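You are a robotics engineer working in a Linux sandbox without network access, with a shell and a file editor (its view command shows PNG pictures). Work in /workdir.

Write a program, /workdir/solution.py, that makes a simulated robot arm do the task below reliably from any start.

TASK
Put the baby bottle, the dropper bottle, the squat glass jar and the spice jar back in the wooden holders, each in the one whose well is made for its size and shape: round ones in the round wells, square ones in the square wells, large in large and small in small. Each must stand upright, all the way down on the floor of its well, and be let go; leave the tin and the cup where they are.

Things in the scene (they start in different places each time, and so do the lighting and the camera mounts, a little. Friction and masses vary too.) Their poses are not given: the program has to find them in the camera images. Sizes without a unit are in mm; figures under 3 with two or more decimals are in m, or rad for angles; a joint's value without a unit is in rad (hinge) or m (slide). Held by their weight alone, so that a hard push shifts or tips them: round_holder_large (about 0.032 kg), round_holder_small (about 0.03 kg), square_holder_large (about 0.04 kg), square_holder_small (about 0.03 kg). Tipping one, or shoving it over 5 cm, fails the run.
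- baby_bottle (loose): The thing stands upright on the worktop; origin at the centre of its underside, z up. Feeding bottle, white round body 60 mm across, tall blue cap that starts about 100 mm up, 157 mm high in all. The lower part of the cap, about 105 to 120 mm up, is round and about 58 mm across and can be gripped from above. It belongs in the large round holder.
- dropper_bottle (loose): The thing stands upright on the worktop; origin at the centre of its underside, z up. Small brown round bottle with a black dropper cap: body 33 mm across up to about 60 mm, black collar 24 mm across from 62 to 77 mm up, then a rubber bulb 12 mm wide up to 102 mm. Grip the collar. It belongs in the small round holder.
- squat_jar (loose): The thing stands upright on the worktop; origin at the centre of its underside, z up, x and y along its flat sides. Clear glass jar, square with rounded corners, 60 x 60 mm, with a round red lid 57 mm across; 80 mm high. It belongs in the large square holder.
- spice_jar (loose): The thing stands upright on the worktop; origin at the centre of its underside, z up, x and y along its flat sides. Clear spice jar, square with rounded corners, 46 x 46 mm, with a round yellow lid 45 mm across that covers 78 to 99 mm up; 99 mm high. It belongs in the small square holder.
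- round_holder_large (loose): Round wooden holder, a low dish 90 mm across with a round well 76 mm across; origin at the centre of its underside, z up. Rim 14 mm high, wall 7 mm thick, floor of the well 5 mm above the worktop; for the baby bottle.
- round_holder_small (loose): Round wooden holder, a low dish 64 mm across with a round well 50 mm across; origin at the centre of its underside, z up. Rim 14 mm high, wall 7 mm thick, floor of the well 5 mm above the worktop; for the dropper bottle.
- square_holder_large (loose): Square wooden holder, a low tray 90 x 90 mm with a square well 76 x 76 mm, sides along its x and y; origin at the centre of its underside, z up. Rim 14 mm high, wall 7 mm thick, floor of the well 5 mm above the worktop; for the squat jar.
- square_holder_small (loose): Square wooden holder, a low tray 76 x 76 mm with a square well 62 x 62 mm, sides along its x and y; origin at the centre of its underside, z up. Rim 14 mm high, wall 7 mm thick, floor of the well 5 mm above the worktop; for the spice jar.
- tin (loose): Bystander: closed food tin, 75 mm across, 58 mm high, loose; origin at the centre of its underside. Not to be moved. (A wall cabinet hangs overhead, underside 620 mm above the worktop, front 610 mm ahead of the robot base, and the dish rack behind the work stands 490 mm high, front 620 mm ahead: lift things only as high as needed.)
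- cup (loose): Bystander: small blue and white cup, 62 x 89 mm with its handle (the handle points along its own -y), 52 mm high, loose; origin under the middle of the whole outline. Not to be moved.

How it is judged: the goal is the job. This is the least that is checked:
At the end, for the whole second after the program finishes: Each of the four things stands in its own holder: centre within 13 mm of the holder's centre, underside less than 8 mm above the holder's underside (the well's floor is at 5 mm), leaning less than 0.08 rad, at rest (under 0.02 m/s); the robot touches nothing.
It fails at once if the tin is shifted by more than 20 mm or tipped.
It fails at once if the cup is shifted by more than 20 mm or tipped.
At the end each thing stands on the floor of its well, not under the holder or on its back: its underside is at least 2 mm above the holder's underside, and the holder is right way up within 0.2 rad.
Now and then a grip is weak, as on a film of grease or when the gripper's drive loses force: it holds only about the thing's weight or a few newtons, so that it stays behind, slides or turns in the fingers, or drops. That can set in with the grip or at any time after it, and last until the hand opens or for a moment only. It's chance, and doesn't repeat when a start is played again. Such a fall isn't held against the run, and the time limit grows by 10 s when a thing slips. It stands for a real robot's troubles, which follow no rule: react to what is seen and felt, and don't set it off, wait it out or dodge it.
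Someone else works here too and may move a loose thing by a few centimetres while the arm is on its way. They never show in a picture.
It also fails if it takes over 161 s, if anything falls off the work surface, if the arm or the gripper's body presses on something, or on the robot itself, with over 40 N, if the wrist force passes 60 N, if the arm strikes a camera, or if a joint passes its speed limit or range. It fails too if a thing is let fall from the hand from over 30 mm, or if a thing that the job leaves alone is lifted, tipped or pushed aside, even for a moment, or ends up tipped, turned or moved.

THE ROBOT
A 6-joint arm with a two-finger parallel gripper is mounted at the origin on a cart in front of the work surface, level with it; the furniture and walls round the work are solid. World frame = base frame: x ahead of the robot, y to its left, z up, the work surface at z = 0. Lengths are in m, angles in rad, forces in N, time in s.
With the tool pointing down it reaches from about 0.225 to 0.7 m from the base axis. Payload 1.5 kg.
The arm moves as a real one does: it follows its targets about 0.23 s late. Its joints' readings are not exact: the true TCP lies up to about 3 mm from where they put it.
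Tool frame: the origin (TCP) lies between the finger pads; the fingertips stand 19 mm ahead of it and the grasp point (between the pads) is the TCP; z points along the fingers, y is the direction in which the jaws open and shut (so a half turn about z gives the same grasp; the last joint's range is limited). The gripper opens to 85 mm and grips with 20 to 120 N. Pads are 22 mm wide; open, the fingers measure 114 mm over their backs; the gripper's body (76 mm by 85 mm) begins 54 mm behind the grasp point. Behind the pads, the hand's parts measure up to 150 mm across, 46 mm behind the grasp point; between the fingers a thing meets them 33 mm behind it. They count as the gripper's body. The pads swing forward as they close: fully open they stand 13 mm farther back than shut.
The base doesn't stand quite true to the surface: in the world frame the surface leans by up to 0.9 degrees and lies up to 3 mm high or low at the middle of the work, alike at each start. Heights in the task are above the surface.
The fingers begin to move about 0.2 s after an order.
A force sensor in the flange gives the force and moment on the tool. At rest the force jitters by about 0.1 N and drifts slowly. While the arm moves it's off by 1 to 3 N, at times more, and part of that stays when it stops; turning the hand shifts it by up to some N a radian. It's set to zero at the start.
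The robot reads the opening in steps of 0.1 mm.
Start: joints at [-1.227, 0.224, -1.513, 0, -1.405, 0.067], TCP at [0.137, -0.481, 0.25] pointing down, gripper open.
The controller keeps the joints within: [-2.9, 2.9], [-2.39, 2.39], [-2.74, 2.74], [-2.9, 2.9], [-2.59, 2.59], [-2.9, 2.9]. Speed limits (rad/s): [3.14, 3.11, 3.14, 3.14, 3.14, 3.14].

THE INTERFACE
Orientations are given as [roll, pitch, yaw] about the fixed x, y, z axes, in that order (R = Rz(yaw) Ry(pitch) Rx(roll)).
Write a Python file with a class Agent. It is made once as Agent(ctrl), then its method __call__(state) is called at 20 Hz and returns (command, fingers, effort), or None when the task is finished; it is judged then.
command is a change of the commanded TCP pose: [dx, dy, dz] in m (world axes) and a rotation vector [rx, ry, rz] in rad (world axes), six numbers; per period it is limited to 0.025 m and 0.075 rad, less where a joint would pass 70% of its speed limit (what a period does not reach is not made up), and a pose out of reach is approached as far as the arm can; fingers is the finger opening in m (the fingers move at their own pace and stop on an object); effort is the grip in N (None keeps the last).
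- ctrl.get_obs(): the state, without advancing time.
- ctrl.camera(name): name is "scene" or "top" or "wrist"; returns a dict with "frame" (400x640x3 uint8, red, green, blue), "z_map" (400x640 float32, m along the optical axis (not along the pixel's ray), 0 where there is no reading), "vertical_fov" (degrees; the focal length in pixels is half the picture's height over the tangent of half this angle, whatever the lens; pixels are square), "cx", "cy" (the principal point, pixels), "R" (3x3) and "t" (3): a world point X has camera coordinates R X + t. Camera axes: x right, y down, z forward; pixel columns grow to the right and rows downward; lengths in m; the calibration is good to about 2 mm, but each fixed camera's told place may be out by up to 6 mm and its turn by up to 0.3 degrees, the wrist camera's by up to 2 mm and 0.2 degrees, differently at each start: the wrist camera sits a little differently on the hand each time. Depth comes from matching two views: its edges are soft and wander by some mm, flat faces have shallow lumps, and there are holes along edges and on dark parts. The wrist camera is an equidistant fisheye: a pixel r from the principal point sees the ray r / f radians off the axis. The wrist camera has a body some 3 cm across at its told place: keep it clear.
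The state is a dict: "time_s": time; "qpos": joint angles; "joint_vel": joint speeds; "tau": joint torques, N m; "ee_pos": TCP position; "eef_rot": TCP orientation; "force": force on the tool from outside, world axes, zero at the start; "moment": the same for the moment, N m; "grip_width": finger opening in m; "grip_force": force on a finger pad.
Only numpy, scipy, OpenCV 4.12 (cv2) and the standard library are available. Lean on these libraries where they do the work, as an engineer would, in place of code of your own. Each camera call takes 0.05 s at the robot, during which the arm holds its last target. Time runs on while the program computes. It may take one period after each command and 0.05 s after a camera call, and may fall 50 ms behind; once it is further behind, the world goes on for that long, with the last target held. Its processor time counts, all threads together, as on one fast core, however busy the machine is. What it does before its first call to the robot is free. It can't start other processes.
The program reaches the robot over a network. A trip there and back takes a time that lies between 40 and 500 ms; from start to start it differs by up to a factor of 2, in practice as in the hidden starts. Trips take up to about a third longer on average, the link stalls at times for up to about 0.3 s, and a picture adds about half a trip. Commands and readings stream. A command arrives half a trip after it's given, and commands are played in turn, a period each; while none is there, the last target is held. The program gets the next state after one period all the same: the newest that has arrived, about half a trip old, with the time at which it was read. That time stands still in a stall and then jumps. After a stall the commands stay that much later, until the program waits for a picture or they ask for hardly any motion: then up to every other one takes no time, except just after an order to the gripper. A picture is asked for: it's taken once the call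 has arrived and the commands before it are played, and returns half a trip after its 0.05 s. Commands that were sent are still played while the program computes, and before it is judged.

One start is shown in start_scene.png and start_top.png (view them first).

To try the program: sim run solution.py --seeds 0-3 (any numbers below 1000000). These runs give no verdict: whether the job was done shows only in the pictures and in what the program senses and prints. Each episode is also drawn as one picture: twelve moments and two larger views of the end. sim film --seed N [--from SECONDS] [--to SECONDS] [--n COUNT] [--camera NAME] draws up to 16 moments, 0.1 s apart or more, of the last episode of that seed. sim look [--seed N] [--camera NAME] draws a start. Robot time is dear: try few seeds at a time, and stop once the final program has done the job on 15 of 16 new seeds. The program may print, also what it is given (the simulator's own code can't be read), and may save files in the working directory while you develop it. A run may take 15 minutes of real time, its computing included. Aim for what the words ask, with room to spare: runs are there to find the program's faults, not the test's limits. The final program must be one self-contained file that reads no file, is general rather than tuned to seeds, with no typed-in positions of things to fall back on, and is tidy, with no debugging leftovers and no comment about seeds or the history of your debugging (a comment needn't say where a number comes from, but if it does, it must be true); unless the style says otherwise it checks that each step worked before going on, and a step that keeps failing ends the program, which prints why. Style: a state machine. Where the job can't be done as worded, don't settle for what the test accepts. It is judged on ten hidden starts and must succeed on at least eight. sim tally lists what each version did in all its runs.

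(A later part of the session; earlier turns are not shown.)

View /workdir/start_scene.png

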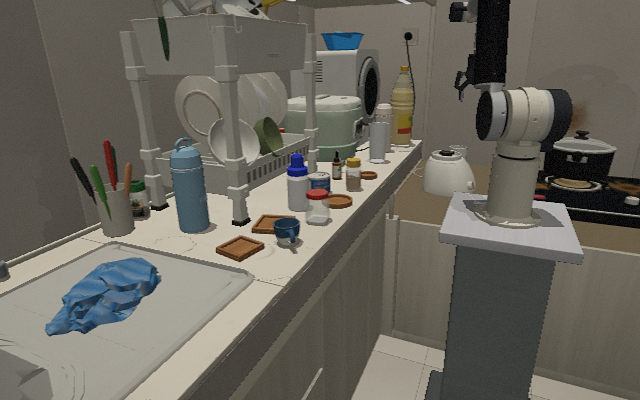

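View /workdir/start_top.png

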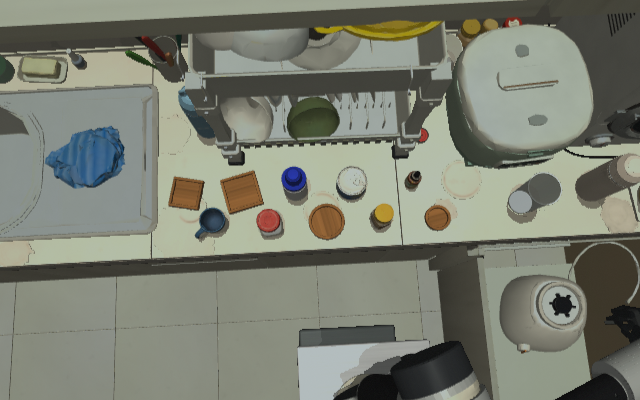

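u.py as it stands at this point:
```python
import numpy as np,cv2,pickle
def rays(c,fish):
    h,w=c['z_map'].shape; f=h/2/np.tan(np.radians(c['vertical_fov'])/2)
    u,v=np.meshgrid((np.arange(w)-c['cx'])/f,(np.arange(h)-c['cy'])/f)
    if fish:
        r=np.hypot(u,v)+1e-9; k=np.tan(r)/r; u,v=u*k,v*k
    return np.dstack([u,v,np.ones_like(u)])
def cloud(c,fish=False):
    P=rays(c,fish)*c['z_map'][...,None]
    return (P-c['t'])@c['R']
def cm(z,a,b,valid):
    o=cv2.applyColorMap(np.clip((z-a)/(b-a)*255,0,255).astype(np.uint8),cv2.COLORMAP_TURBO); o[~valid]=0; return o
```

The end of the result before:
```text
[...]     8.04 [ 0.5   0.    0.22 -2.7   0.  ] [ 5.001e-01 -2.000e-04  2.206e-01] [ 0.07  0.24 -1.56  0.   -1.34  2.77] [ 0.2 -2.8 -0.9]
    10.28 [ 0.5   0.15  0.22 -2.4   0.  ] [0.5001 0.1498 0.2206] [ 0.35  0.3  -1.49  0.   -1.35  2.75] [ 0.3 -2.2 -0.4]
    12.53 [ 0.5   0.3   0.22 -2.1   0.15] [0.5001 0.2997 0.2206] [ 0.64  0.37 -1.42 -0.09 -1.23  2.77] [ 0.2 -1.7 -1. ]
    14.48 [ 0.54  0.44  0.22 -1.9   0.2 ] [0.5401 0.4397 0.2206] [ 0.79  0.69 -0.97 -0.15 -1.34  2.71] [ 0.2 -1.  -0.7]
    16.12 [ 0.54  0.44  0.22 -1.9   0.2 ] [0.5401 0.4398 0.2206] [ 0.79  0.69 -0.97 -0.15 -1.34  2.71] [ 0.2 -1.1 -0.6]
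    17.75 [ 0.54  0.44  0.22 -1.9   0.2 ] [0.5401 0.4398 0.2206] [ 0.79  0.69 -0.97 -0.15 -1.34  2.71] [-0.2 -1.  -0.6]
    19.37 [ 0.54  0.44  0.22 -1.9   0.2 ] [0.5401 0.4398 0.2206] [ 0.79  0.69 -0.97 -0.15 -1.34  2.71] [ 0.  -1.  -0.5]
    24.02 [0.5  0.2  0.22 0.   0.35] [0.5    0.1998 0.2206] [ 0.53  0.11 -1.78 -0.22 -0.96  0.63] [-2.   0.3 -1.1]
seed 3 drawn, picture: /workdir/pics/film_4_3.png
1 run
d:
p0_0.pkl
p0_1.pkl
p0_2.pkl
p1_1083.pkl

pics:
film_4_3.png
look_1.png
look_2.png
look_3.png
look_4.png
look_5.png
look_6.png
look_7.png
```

```bash
cd /workdir; python3 -c "
from u import *
log,p=pickle.load(open('d/p1_1083.pkl','rb'))
F=lambda i,n:p[i][n]['frame'][...,::-1]
Z=lambda i:cm(cloud(p[i]['wrist'],1)[...,2],-.01,.17,p[i]['wrist']['z_map']>0)
cv2.imwrite('m.png',np.vstack([np.hstack([F(i,'wrist'),Z(i),F(i,'scene')]) for i in (1,2,3,4)]))
cv2.imwrite('m2.png',np.vstack([np.hstack([F(5,'wrist'),Z(5),F(5,'scene')]),np.hstack([F(9,'wrist'),Z(9),F(9,'scene')]),np.hstack([F(i,'wrist') for i in (6,7,8)]),np.hstack([F(i,'top') for i in (1,2,4)])]))
"
```

View /workdir/m.png

View /workdir/m2.png

View /workdir/pics/film_4_3.png

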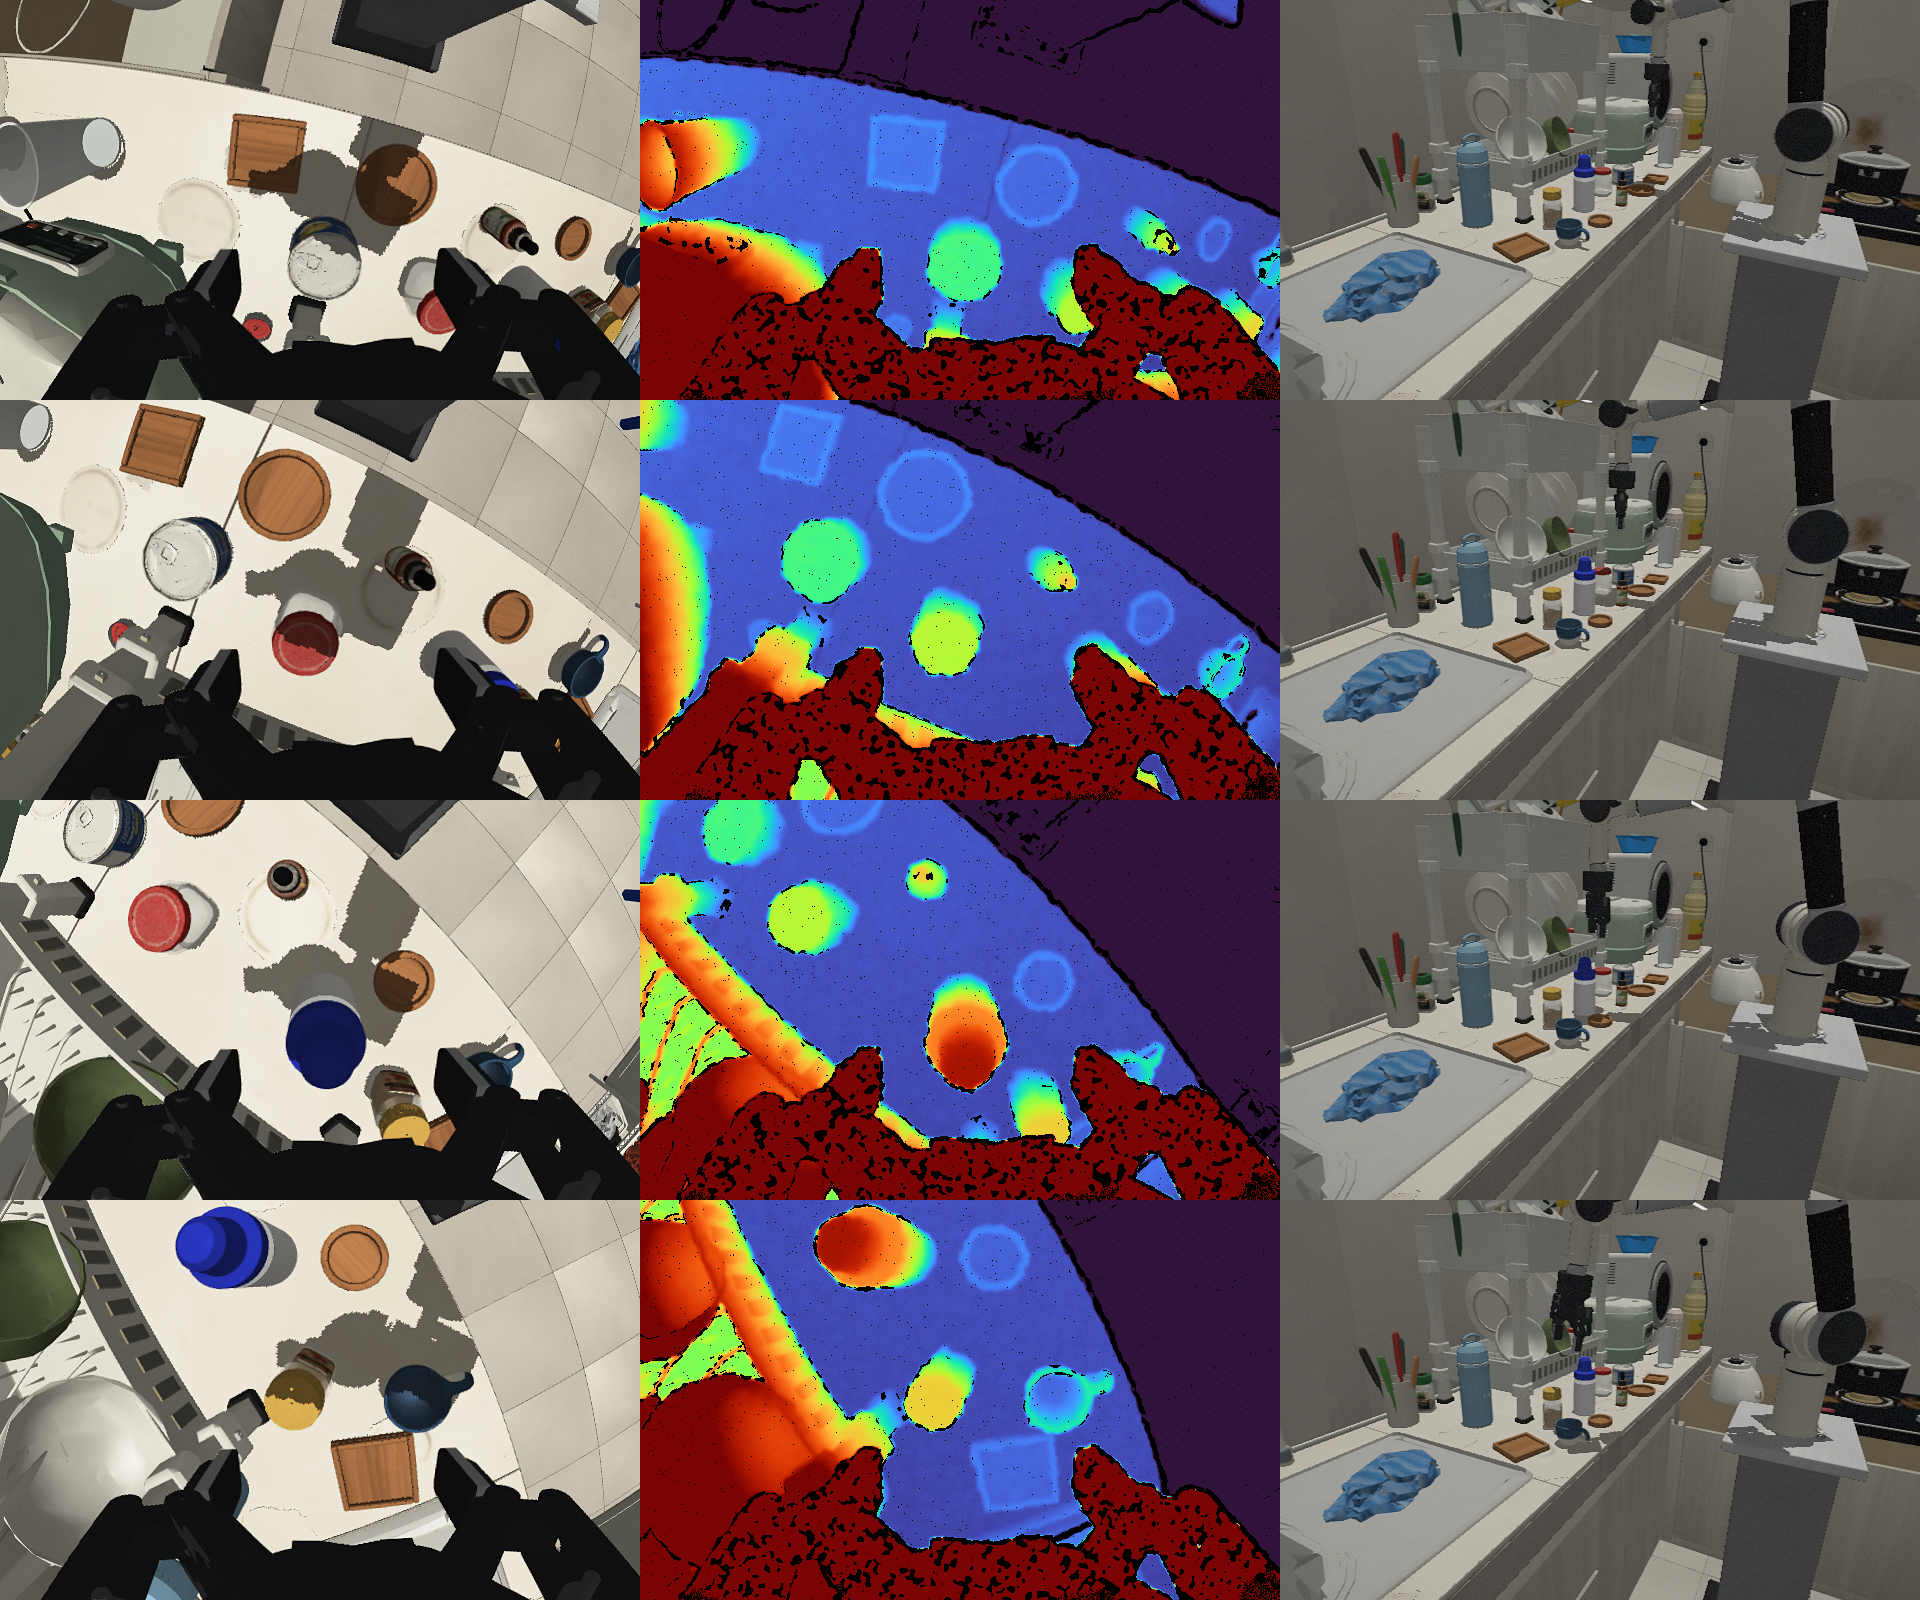

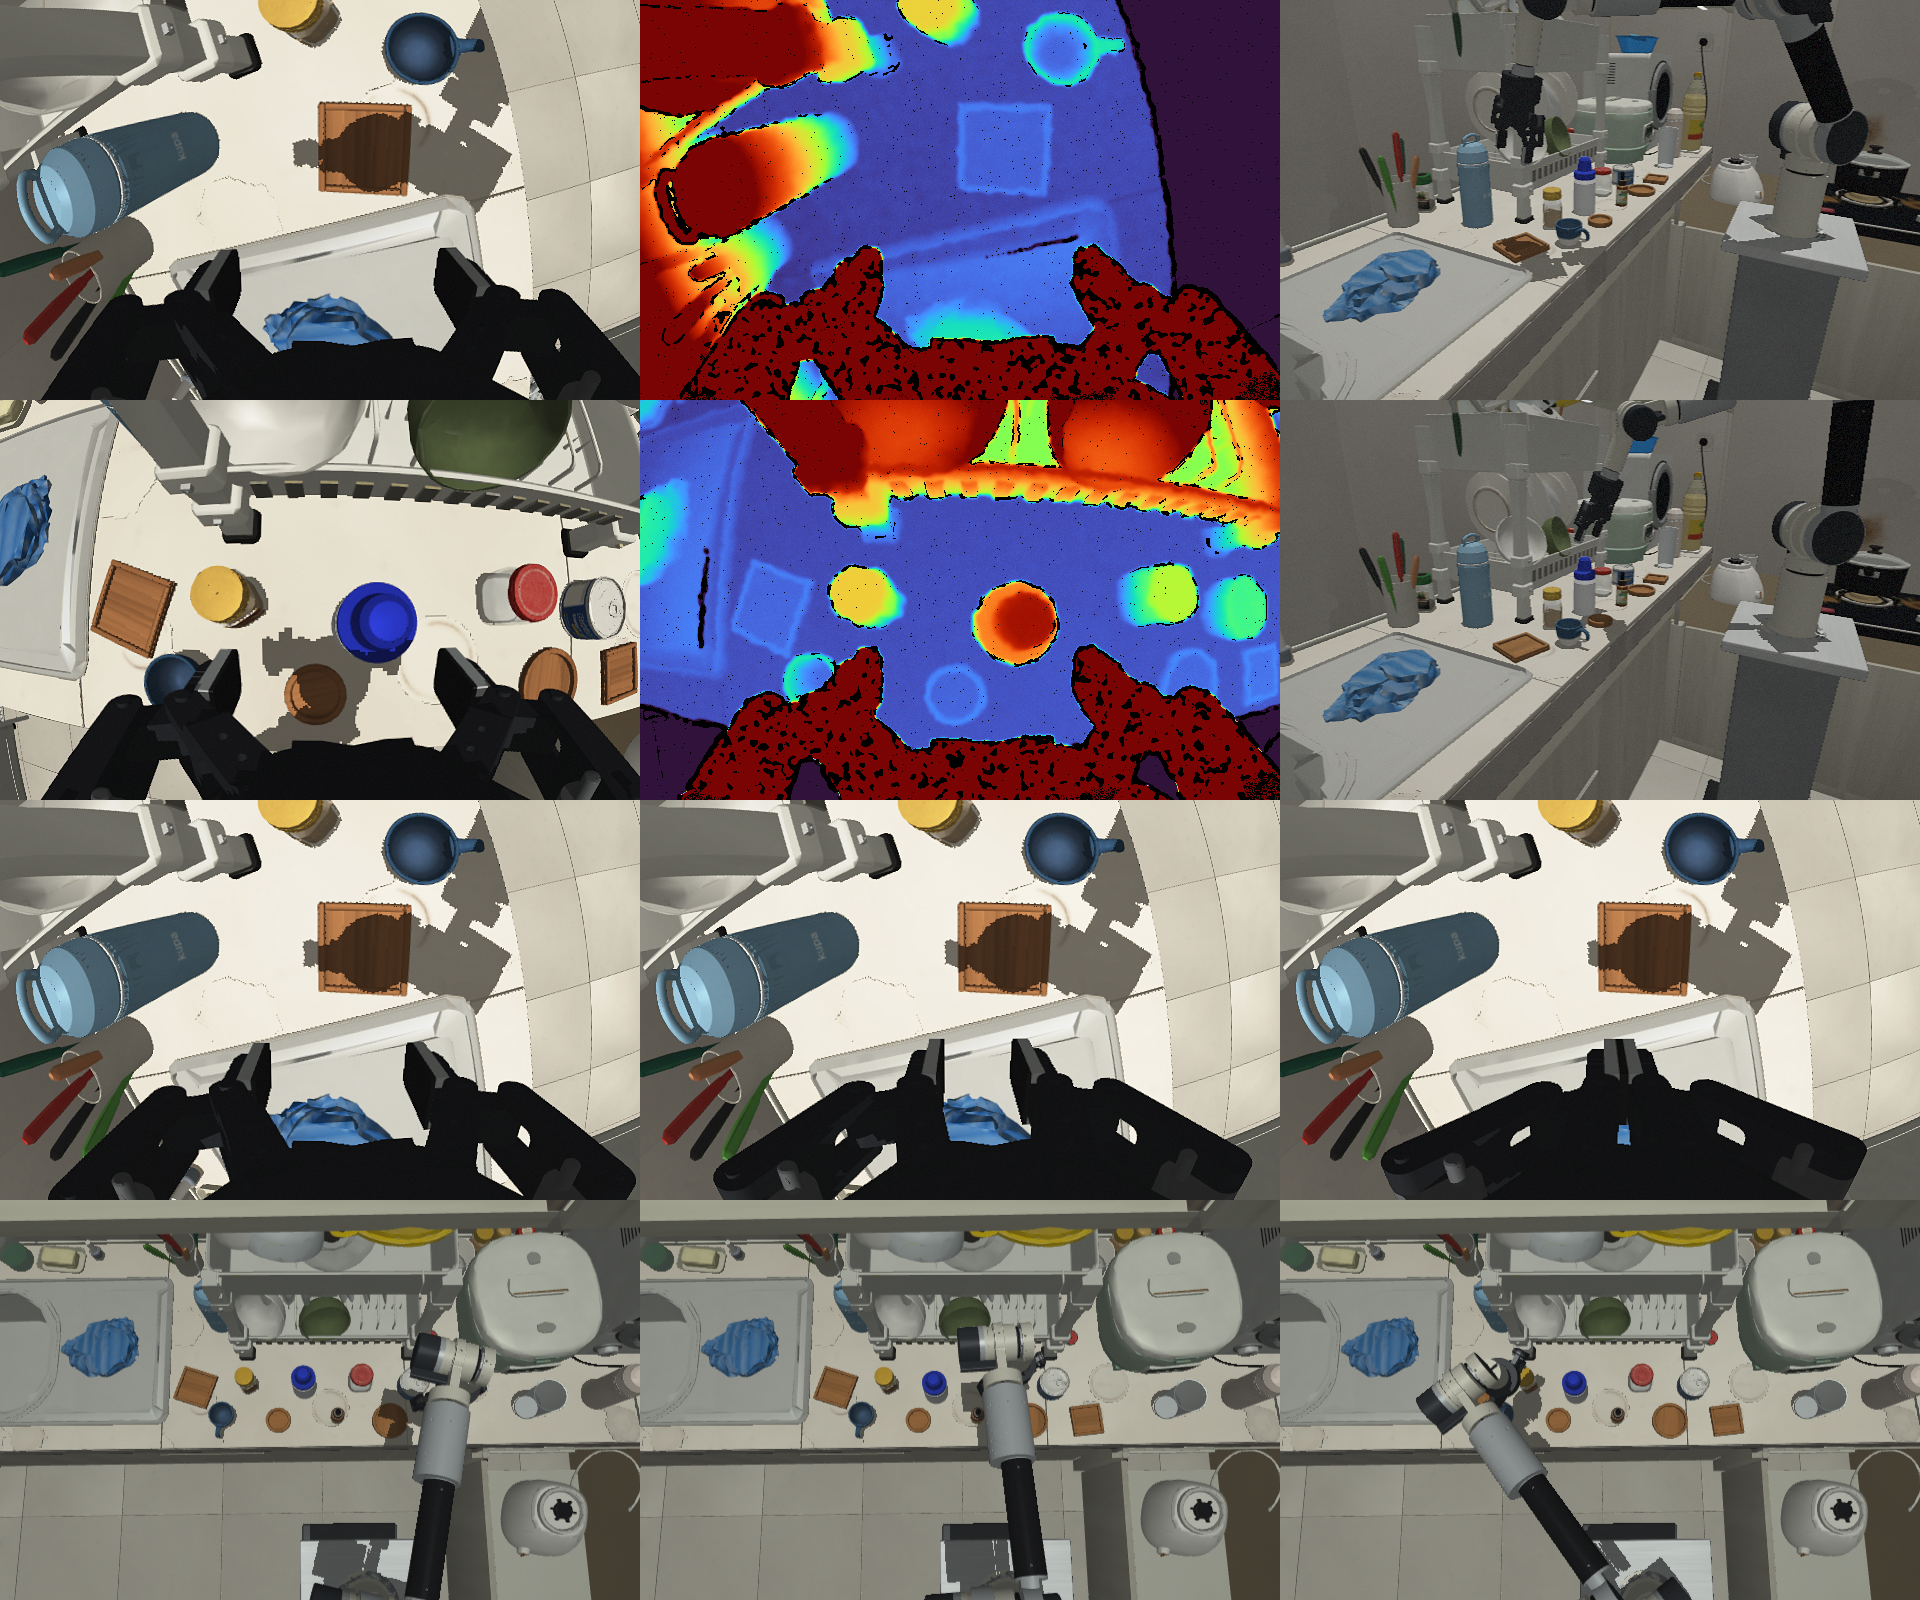

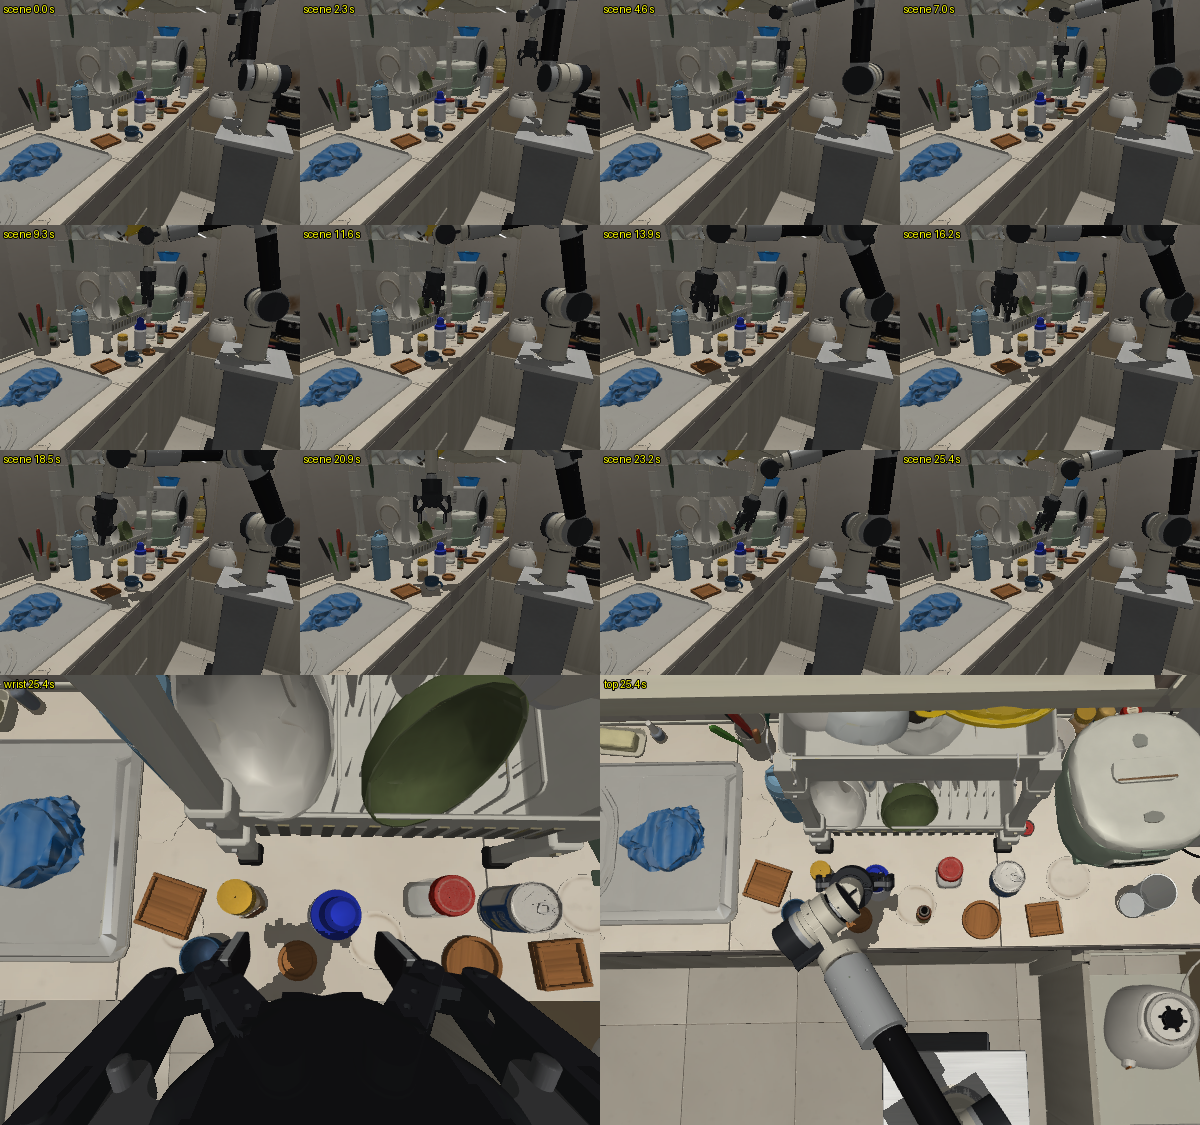

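```bash
cd /workdir; cat > fit.py <<'E'
from u import *
from scipy.spatial.transform import Rotation as Ro
from scipy.optimize import least_squares
log,p=pickle.load(open('d/p1_1083.pkl','rb'))
Q=np.array([s['qpos'] for s in log]);X=np.array([s['ee_pos'] for s in log]);E=Ro.from_euler('xyz',[s['eef_rot'] for s in log])
import itertools
def fr(q,sg):
    R=Ro.identity(len(q));o=[]
    for i,a in enumerate('zyyzyz'):
        R=R*Ro.from_euler(a,sg[i]*q[:,i]);o.append(R)
    return o
for sg in itertools.product([1,-1],repeat=6):
    R=fr(Q,sg)[-1]; D=R.inv()*E; e=(D*D[0].inv()).magnitude().max()
    if e<.05: print(sg,e,D[0].as_matrix().round(3)); S=sg
o=[r.as_matrix() for r in fr(Q,S)]
def f(v):
    return (np.array([0,0,v[0]])+o[0]@[v[1],v[2],0]+o[1]@[0,0,v[3]]+o[2]@[v[4],0,v[5]]+o[3]@[0,v[8],0]+o[4]@[v[7],0,v[6]]-X).ravel()
r=least_squares(f,np.zeros(9));print(r.x.round(4),abs(r.fun).max())
T=np.array([s['time_s'] for s in log]);print(np.diff(T)[:120].round(2))
print([(round(s['time_s'],2),round(s['grip_width'],4),round(s['grip_force'],1)) for s in log if 14.4<s['time_s']<20.5])
# hand
im=np.zeros((600,1600,3),np.uint8)
for k,i in enumerate((5,6,7,8)):
    st=p[i]['st'];c=p[i]['wrist'];P=cloud(c,1);z=c['z_map'];g=cv2.morphologyEx(z,cv2.MORPH_GRADIENT,np.ones((3,3)))
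    Rt=Ro.from_euler('xyz',st['eef_rot']).as_matrix();L=(P[(z>0)&(z<.17)&(g<.006)&(c['frame'].max(2)<70)]-st['ee_pos'])@Rt
    print(st['grip_width'],np.percentile(L[:,2],[99,99.9,100]))
    for a in L: 
        u,v=int(k*400+200+a[1]*2000),int(250+a[2]*2000)
        if 0<=u<1600 and 0<=v<300: im[v,u]=255
        u,v=int(k*400+200+a[0]*2000),int(550+a[2]*2000)
        if 0<=u<1600 and 0<=v<600: im[v,u]=255
im[250]=(0,0,255);im[550]=(0,0,255);im[150]=(0,255,0);im[450]=(0,255,0);im[:,200::400]=(0,0,255)
cv2.imwrite('m.png',im)
E
python3 fit.py
python3 -c "
from u import *
log,p=pickle.load(open('d/p1_1083.pkl','rb'))
o=[]
for i,(u,v) in ((1,(505,230)),(2,(305,225)),(2,(410,168)),(3,(170,118)),(3,(325,230)),(4,(298,190)),(9,(520,195)),(9,(225,195))):
  c=p[i]['wrist'];s=np.s_[v-60:v+60,u-60:u+60]
  o.append(cv2.resize(np.vstack([c['frame'][s][...,::-1],cm(cloud(c,1)[...,2],-.01,.12,c['z_map']>0)[s]]),None,fx=3.5,fy=3.5,interpolation=0))
cv2.imwrite('m2.png',np.vstack([np.hstack(o[:4]),np.hstack(o[4:])]))
"
```

View /workdir/m.png

View /workdir/m2.png

```text
(1, 1, -1, 1, -1, 1) 1.4759413836983935e-15 [[-1. -0.  0.]
 [ 0. -1.  0.]
 [ 0.  0.  1.]]
[ 0.2616 -0.      0.0126  0.3573  0.      0.4254  0.2894 -0.     -0.0459] 3.885780586188048e-16
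[0.01 0.04 0.06 0.05 0.05 0.04 0.05 0.04 0.07 0.05 0.04 0.05 0.49 0.06
 0.05 0.04 0.05 0.04 0.07 0.04 0.05 0.05 0.05 0.06 0.05 0.05 0.04 0.05
 0.05 0.05 0.03 0.06 0.07 0.04 0.03 0.07 0.05 0.06 0.05 0.04 0.05 0.04
 0.05 0.05 0.06 0.05 0.05 0.05 0.03 0.07 0.03 0.06 0.07 0.05 0.04 0.05
 0.06 0.04 0.04 0.07 0.04 0.04 0.06 0.05 0.04 0.07 0.04 0.04 0.04 0.07
 0.05 0.05 0.05 0.05 0.04 0.05 0.04 0.05 0.06 0.04 0.05 0.06 0.05 0.06
 0.03 0.06 0.05 0.06 0.03 0.06 0.06 0.04 0.06 0.03 0.67 0.08 0.04 0.06
 0.05 0.05 0.05 0.05 0.05 0.04 0.06 0.04 0.05 0.06 0.05 0.04 0.04 0.06
 0.06 0.05 0.05 0.03 0.06 0.05 0.06 0.04]
[(14.48, 0.085, 0.0), (14.53, 0.085, 0.0), (14.59, 0.085, 0.0), (14.64, 0.085, 0.0), (14.68, 0.085, 0.0), (14.72, 0.085, 0.0), (14.78, 0.085, 0.0), (14.83, 0.0795, 0.0), (14.88, 0.0728, 0.0), (14.93, 0.0658, 0.0), (14.93, 0.0658, 0.0), (14.93, 0.0658, 0.0), (14.93, 0.0658, 0.0), (14.93, 0.0658, 0.0), (15.17, 0.06, 0.0), (15.23, 0.06, 0.0), (15.29, 0.06, 0.0), (15.32, 0.06, 0.0), (15.38, 0.06, 0.0), (15.43, 0.06, 0.0), (15.48, 0.06, 0.0), (15.53, 0.06, 0.0), (15.58, 0.06, 0.0), (15.62, 0.06, 0.0), (15.69, 0.06, 0.0), (15.72, 0.06, 0.0), (15.78, 0.06, 0.0), (15.84, 0.06, 0.0), (16.12, 0.06, 0.0), (16.18, 0.06, 0.0), (16.23, 0.06, 0.0), (16.27, 0.06, 0.0), (16.32, 0.06, 0.0), (16.36, 0.06, 0.0), (16.42, 0.06, 0.0), (16.48, 0.0553, 0.0), (16.52, 0.0481, 0.0), (16.58, 0.0393, 0.0), (16.62, 0.033, 0.0), (16.68, 0.03, 0.0), (16.73, 0.03, 0.0), (16.77, 0.03, 0.0), (16.82, 0.03, 0.0), (16.88, 0.03, 0.0), (16.93, 0.03, 0.0), (16.98, 0.03, 0.0), (17.02, 0.03, 0.0), (17.07, 0.03, 0.0), (17.13, 0.03, 0.0), (17.18, 0.03, 0.0), (17.23, 0.03, 0.0), (17.27, 0.03, 0.0), (17.33, 0.03, 0.0), (17.37, 0.03, 0.0), (17.41, 0.03, 0.0), (17.47, 0.03, 0.0), (17.75, 0.03, 0.0), (17.8, 0.03, 0.0), (17.86, 0.03, 0.0), (17.89, 0.03, 0.0), (17.95, 0.03, 0.0), (18.0, 0.03, 0.0), (18.05, 0.03, 0.0), (18.1, 0.0241, 0.0), (18.16, 0.0154, 0.0), (18.21, 0.0079, 0.0), (18.25, 0.0017, 0.0), (18.3, 0.0, 0.0),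 (18.36, 0.0, 0.0), (18.4, 0.0, 0.0), (18.46, 0.0, 0.0), (18.5, 0.0, 0.0), (18.55, 0.0, 0.0), (18.61, 0.0, 0.0), (18.66, 0.0, 0.0), (18.7, 0.0, 0.0), (18.74, 0.0, 0.0), (18.78, 0.0, 0.0), (18.84, 0.0, 0.0), (18.88, 0.0, 0.0), (18.93, 0.0, 0.0), (19.0, 0.0, 0.0), (19.05, 0.0, 0.0), (19.09, 0.0, 0.0), (19.37, 0.0, 0.0), (19.43, 0.0, 0.0), (19.47, 0.0, 0.0), (19.52, 0.0, 0.0), (19.56, 0.0, 0.0), (19.62, 0.0, 0.0), (19.67, 0.0, 0.0), (19.72, 0.0059, 0.0), (19.77, 0.0146, 0.0), (19.82, 0.0208, 0.0), (19.85, 0.0257, 0.0), (19.92, 0.0358, 0.0), (19.95, 0.0407, 0.0), (20.02, 0.0507, 0.0), (20.07, 0.058, 0.0), (20.12, 0.0665, 0.0), (20.16, 0.0712, 0.0), (20.21, 0.0779, 0.0), (20.27, 0.0847, 0.0), (20.32, 0.085, 0.0), (20.37, 0.085, 0.0), (20.42, 0.085, 0.0), (20.47, 0.085, 0.0)]
0.084956 [-0.00886383 -0.0015465   0.00015432]
0.060032 [-0.00483985  0.00376797  0.0065909 ]
0.030016 [-0.00623913  0.00341391  0.00686383]
0.0 [-0.00921639  0.00483734  0.00756733]
```

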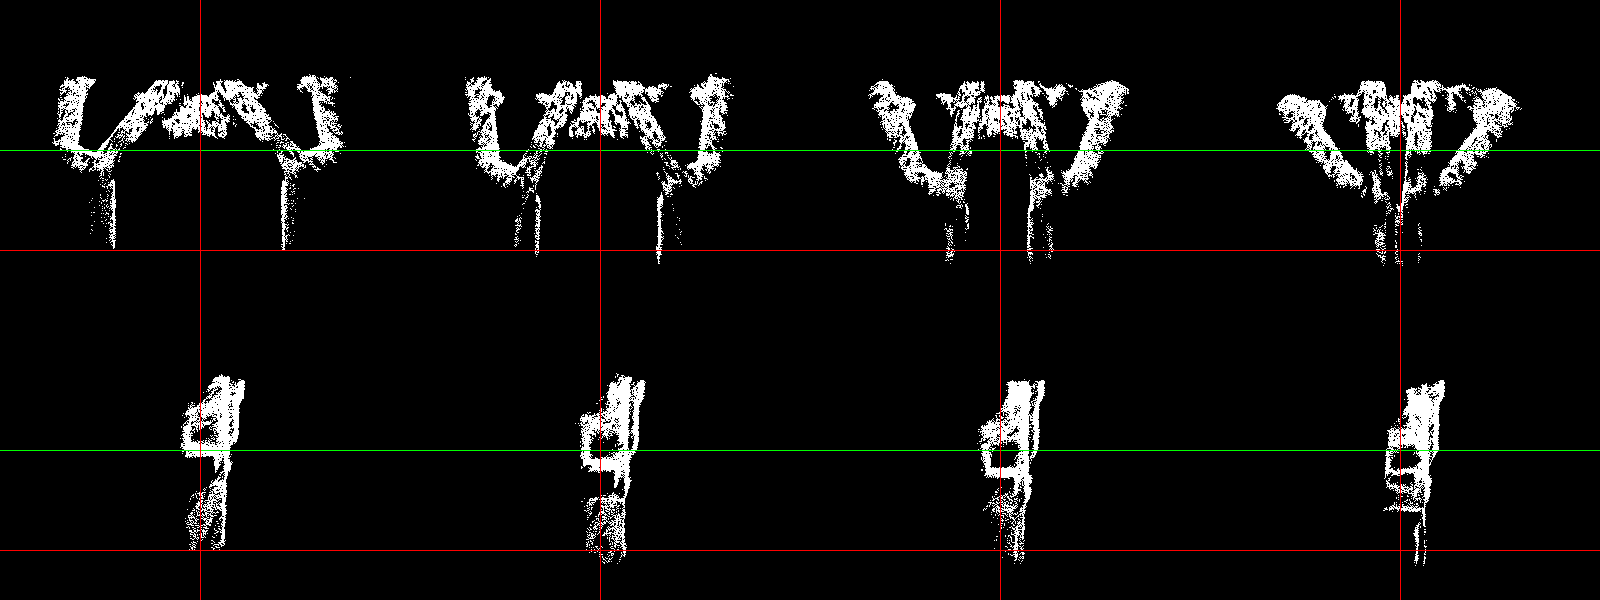

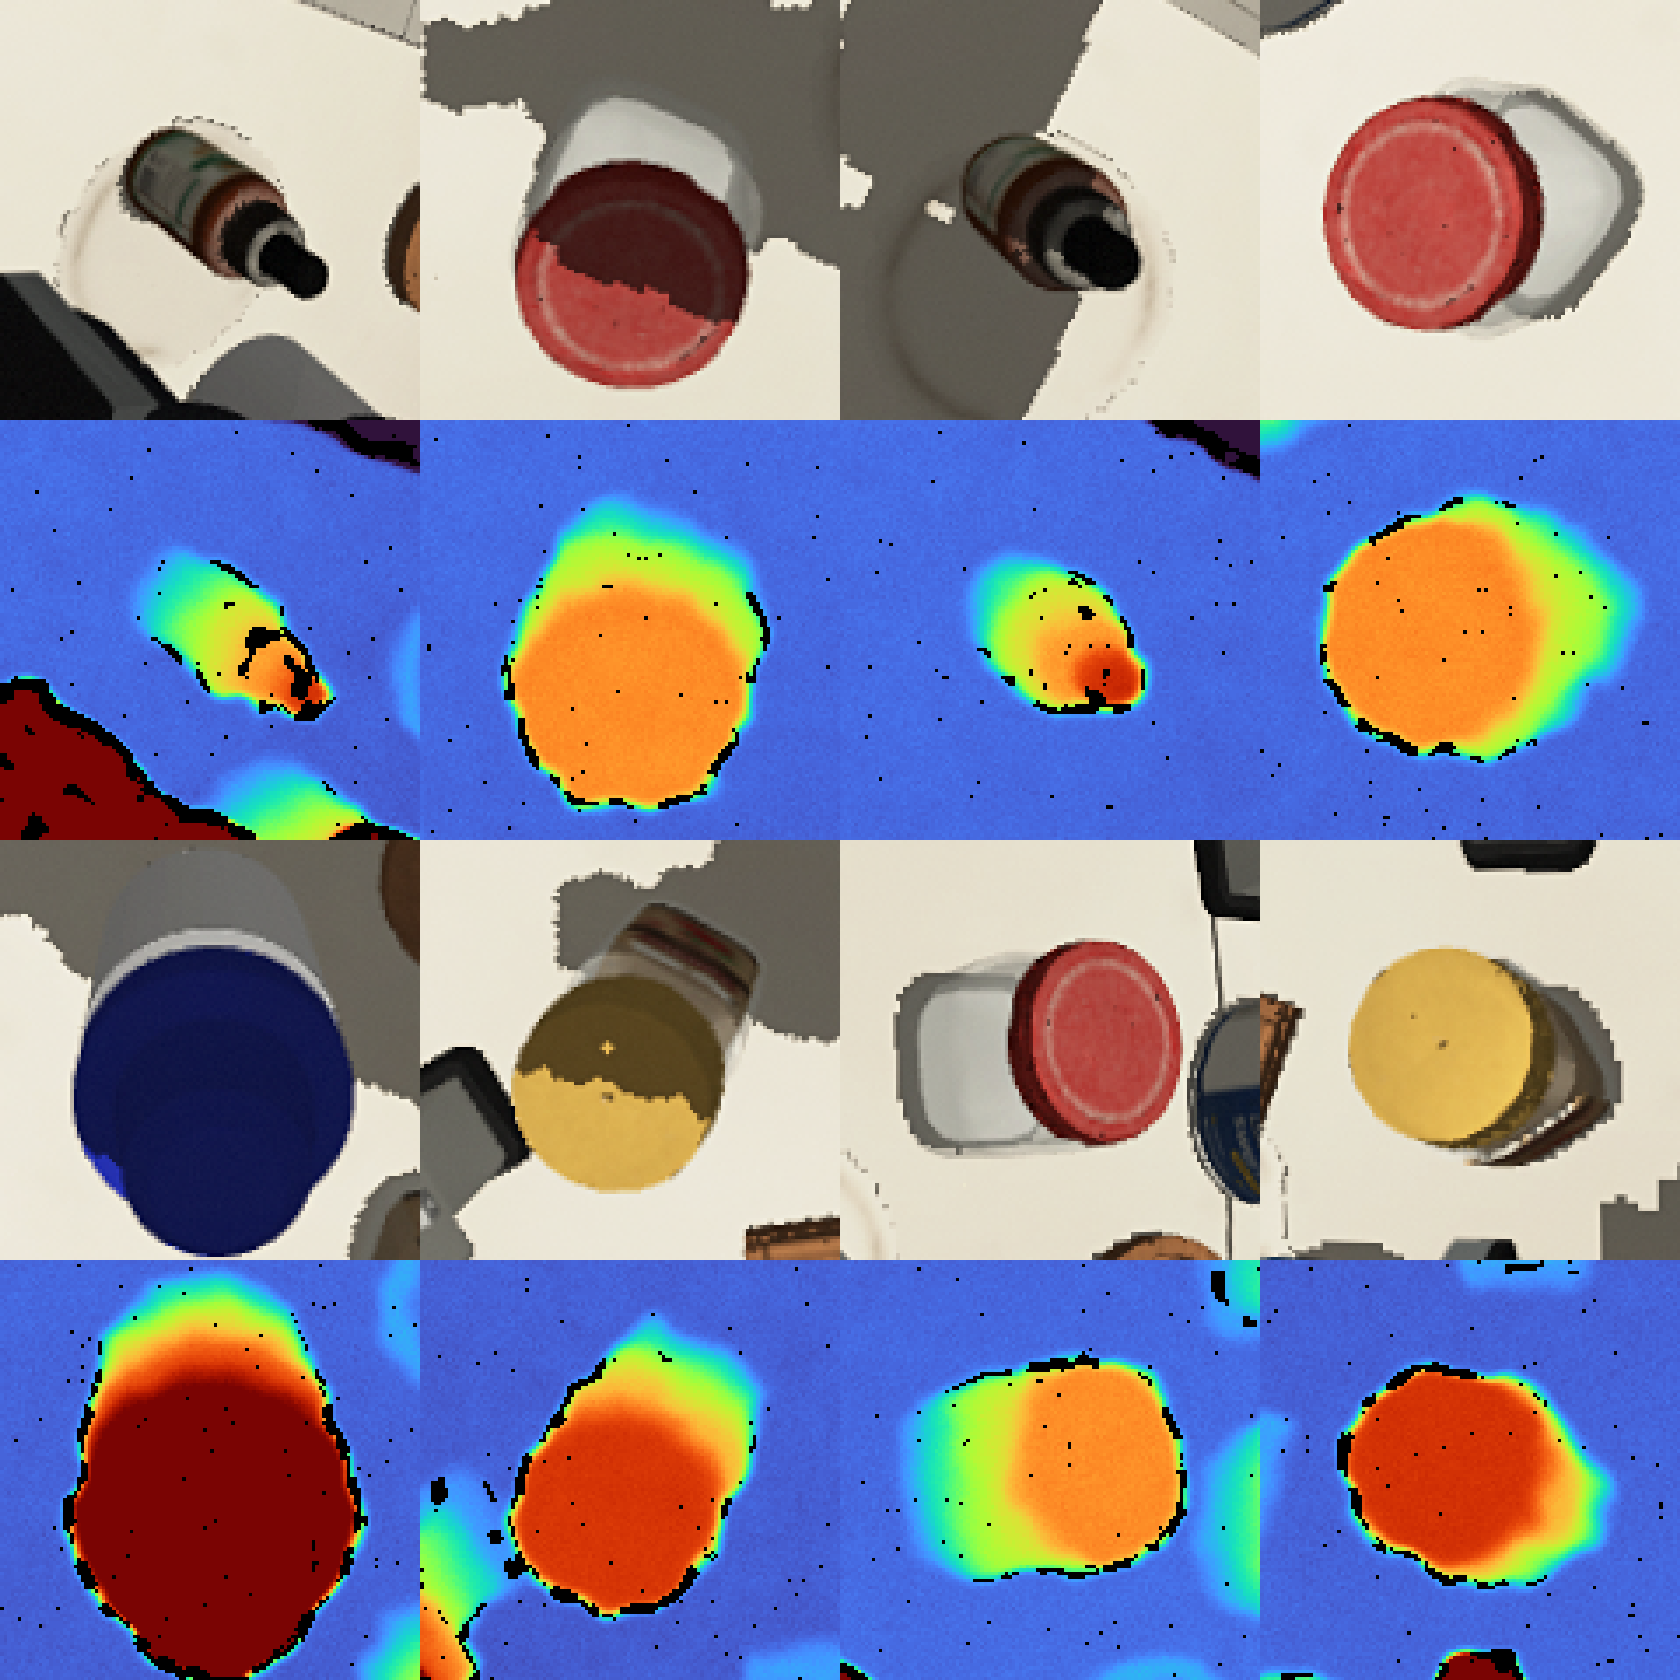

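```bash
cd /workdir; cat > prof.py <<'E'
from u import *
log,p=pickle.load(open('d/p1_1083.pkl','rb'))
im=np.zeros((1100,1600,3),np.uint8)
C={}
for i in (1,2,3,4,5,9):
    c=p[i]['wrist'];P=cloud(c,1);z=c['z_map']
    m=(z>.15)&(abs(P[...,2])<.02)&(P[...,0]>.39)&(P[...,0]<.6)&(P[...,1]<.5)
    Q=P[m];k=np.ones(len(Q),bool)
    for th in(.006,.003,.002,.002):
        A=np.c_[Q[:,0]-.5,Q[:,1]-.1,np.ones(len(Q))];w=np.linalg.lstsq(A[k],Q[k,2],rcond=None)[0];k=abs(A@w-Q[:,2])<th
    P[...,2]-=(P[...,0]-.5)*w[0]+(P[...,1]-.1)*w[1]+w[2]
    print(i,w.round(4),(A@w-Q[:,2])[k].std())
    hsv=cv2.cvtColor(c['frame'],cv2.COLOR_RGB2HSV)
    for j,(n,x,y,h) in enumerate((('baby',.52,.15,.157),('drop',.455,.06,.102),('squat',.545,0,.08),('spice',.54,.29,.099))):
        m=(z>.14)&(np.hypot(P[...,0]-x,P[...,1]-y)<.05)&(P[...,2]>.005)&(P[...,2]<.17)
        t=m&(P[...,2]>h-.006)
        if t.sum()<30 or i in(1,5): continue
        (cx,cy),r=cv2.minEnclosingCircle((P[t][:,:2]*1000).astype(np.float32));cx/=1000;cy/=1000
        print('  ',n,round(cx,4),round(cy,4),round(r,1),np.median(P[t][:,2]).round(4),np.median(hsv[t],0))
        for q,col in zip(P[m],c['frame'][m]):
            col=tuple(int(a*.8+50) for a in col[::-1])
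            im[int(690-q[2]*4000),min(1599,int(j*400+np.hypot(q[0]-cx,q[1]-cy)*4000))]=col
            if .015<q[2]<.055 and i in (2,4): im[np.clip(int(900-(q[0]-cx)*4000),0,1099),np.clip(int(j*400+200-(q[1]-cy)*4000),0,1599)]=col
for k in range(0,17,2): im[690-k*40,::4]=255
for k in range(0,1600,40): im[:700:4,k]=255
cv2.imwrite('m.png',im)
E
python3 prof.py
```

View /workdir/m.png

```text
1 [-0.0077 -0.0107  0.0051] 0.0008016075952729705
2 [-0.0074 -0.0091  0.0056] 0.0007978003265369159
   drop 0.4771 0.0647 26.5 0.0984 [30. 51.  8.]
   squat 0.5556 -0.0137 41.6 0.0793 [  2. 164.  69.]
3 [-0.0069 -0.0073  0.0058] 0.0007901500423629055
   baby 0.532 0.1478 33.5 0.1551 [117. 197.  75.]
   drop 0.4566 0.0617 5.0 0.0985 [30. 30. 14.]
   squat 0.5488 0.0005 29.1 0.0793 [  2. 162. 190.]
   spice 0.5435 0.2798 37.2 0.0984 [ 21. 160. 218.]
4 [-0.0065 -0.0033  0.0054] 0.0008055622668890726
   baby 0.5224 0.1671 15.7 0.1551 [117. 201. 188.]
   spice 0.556 0.2888 33.3 0.0984 [ 20. 162. 178.]
5 [-0.0038  0.0026  0.0032] 0.0008472642842966496
9 [-0.0102 -0.0037  0.0064] 0.0007976967723670905
   baby 0.524 0.1679 16.1 0.1552 [117. 201. 189.]
   squat 0.5493 0.0044 29.4 0.0792 [  2. 164. 178.]
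   spice 0.531 0.2832 38.8 0.0985 [ 21. 160. 219.]
```

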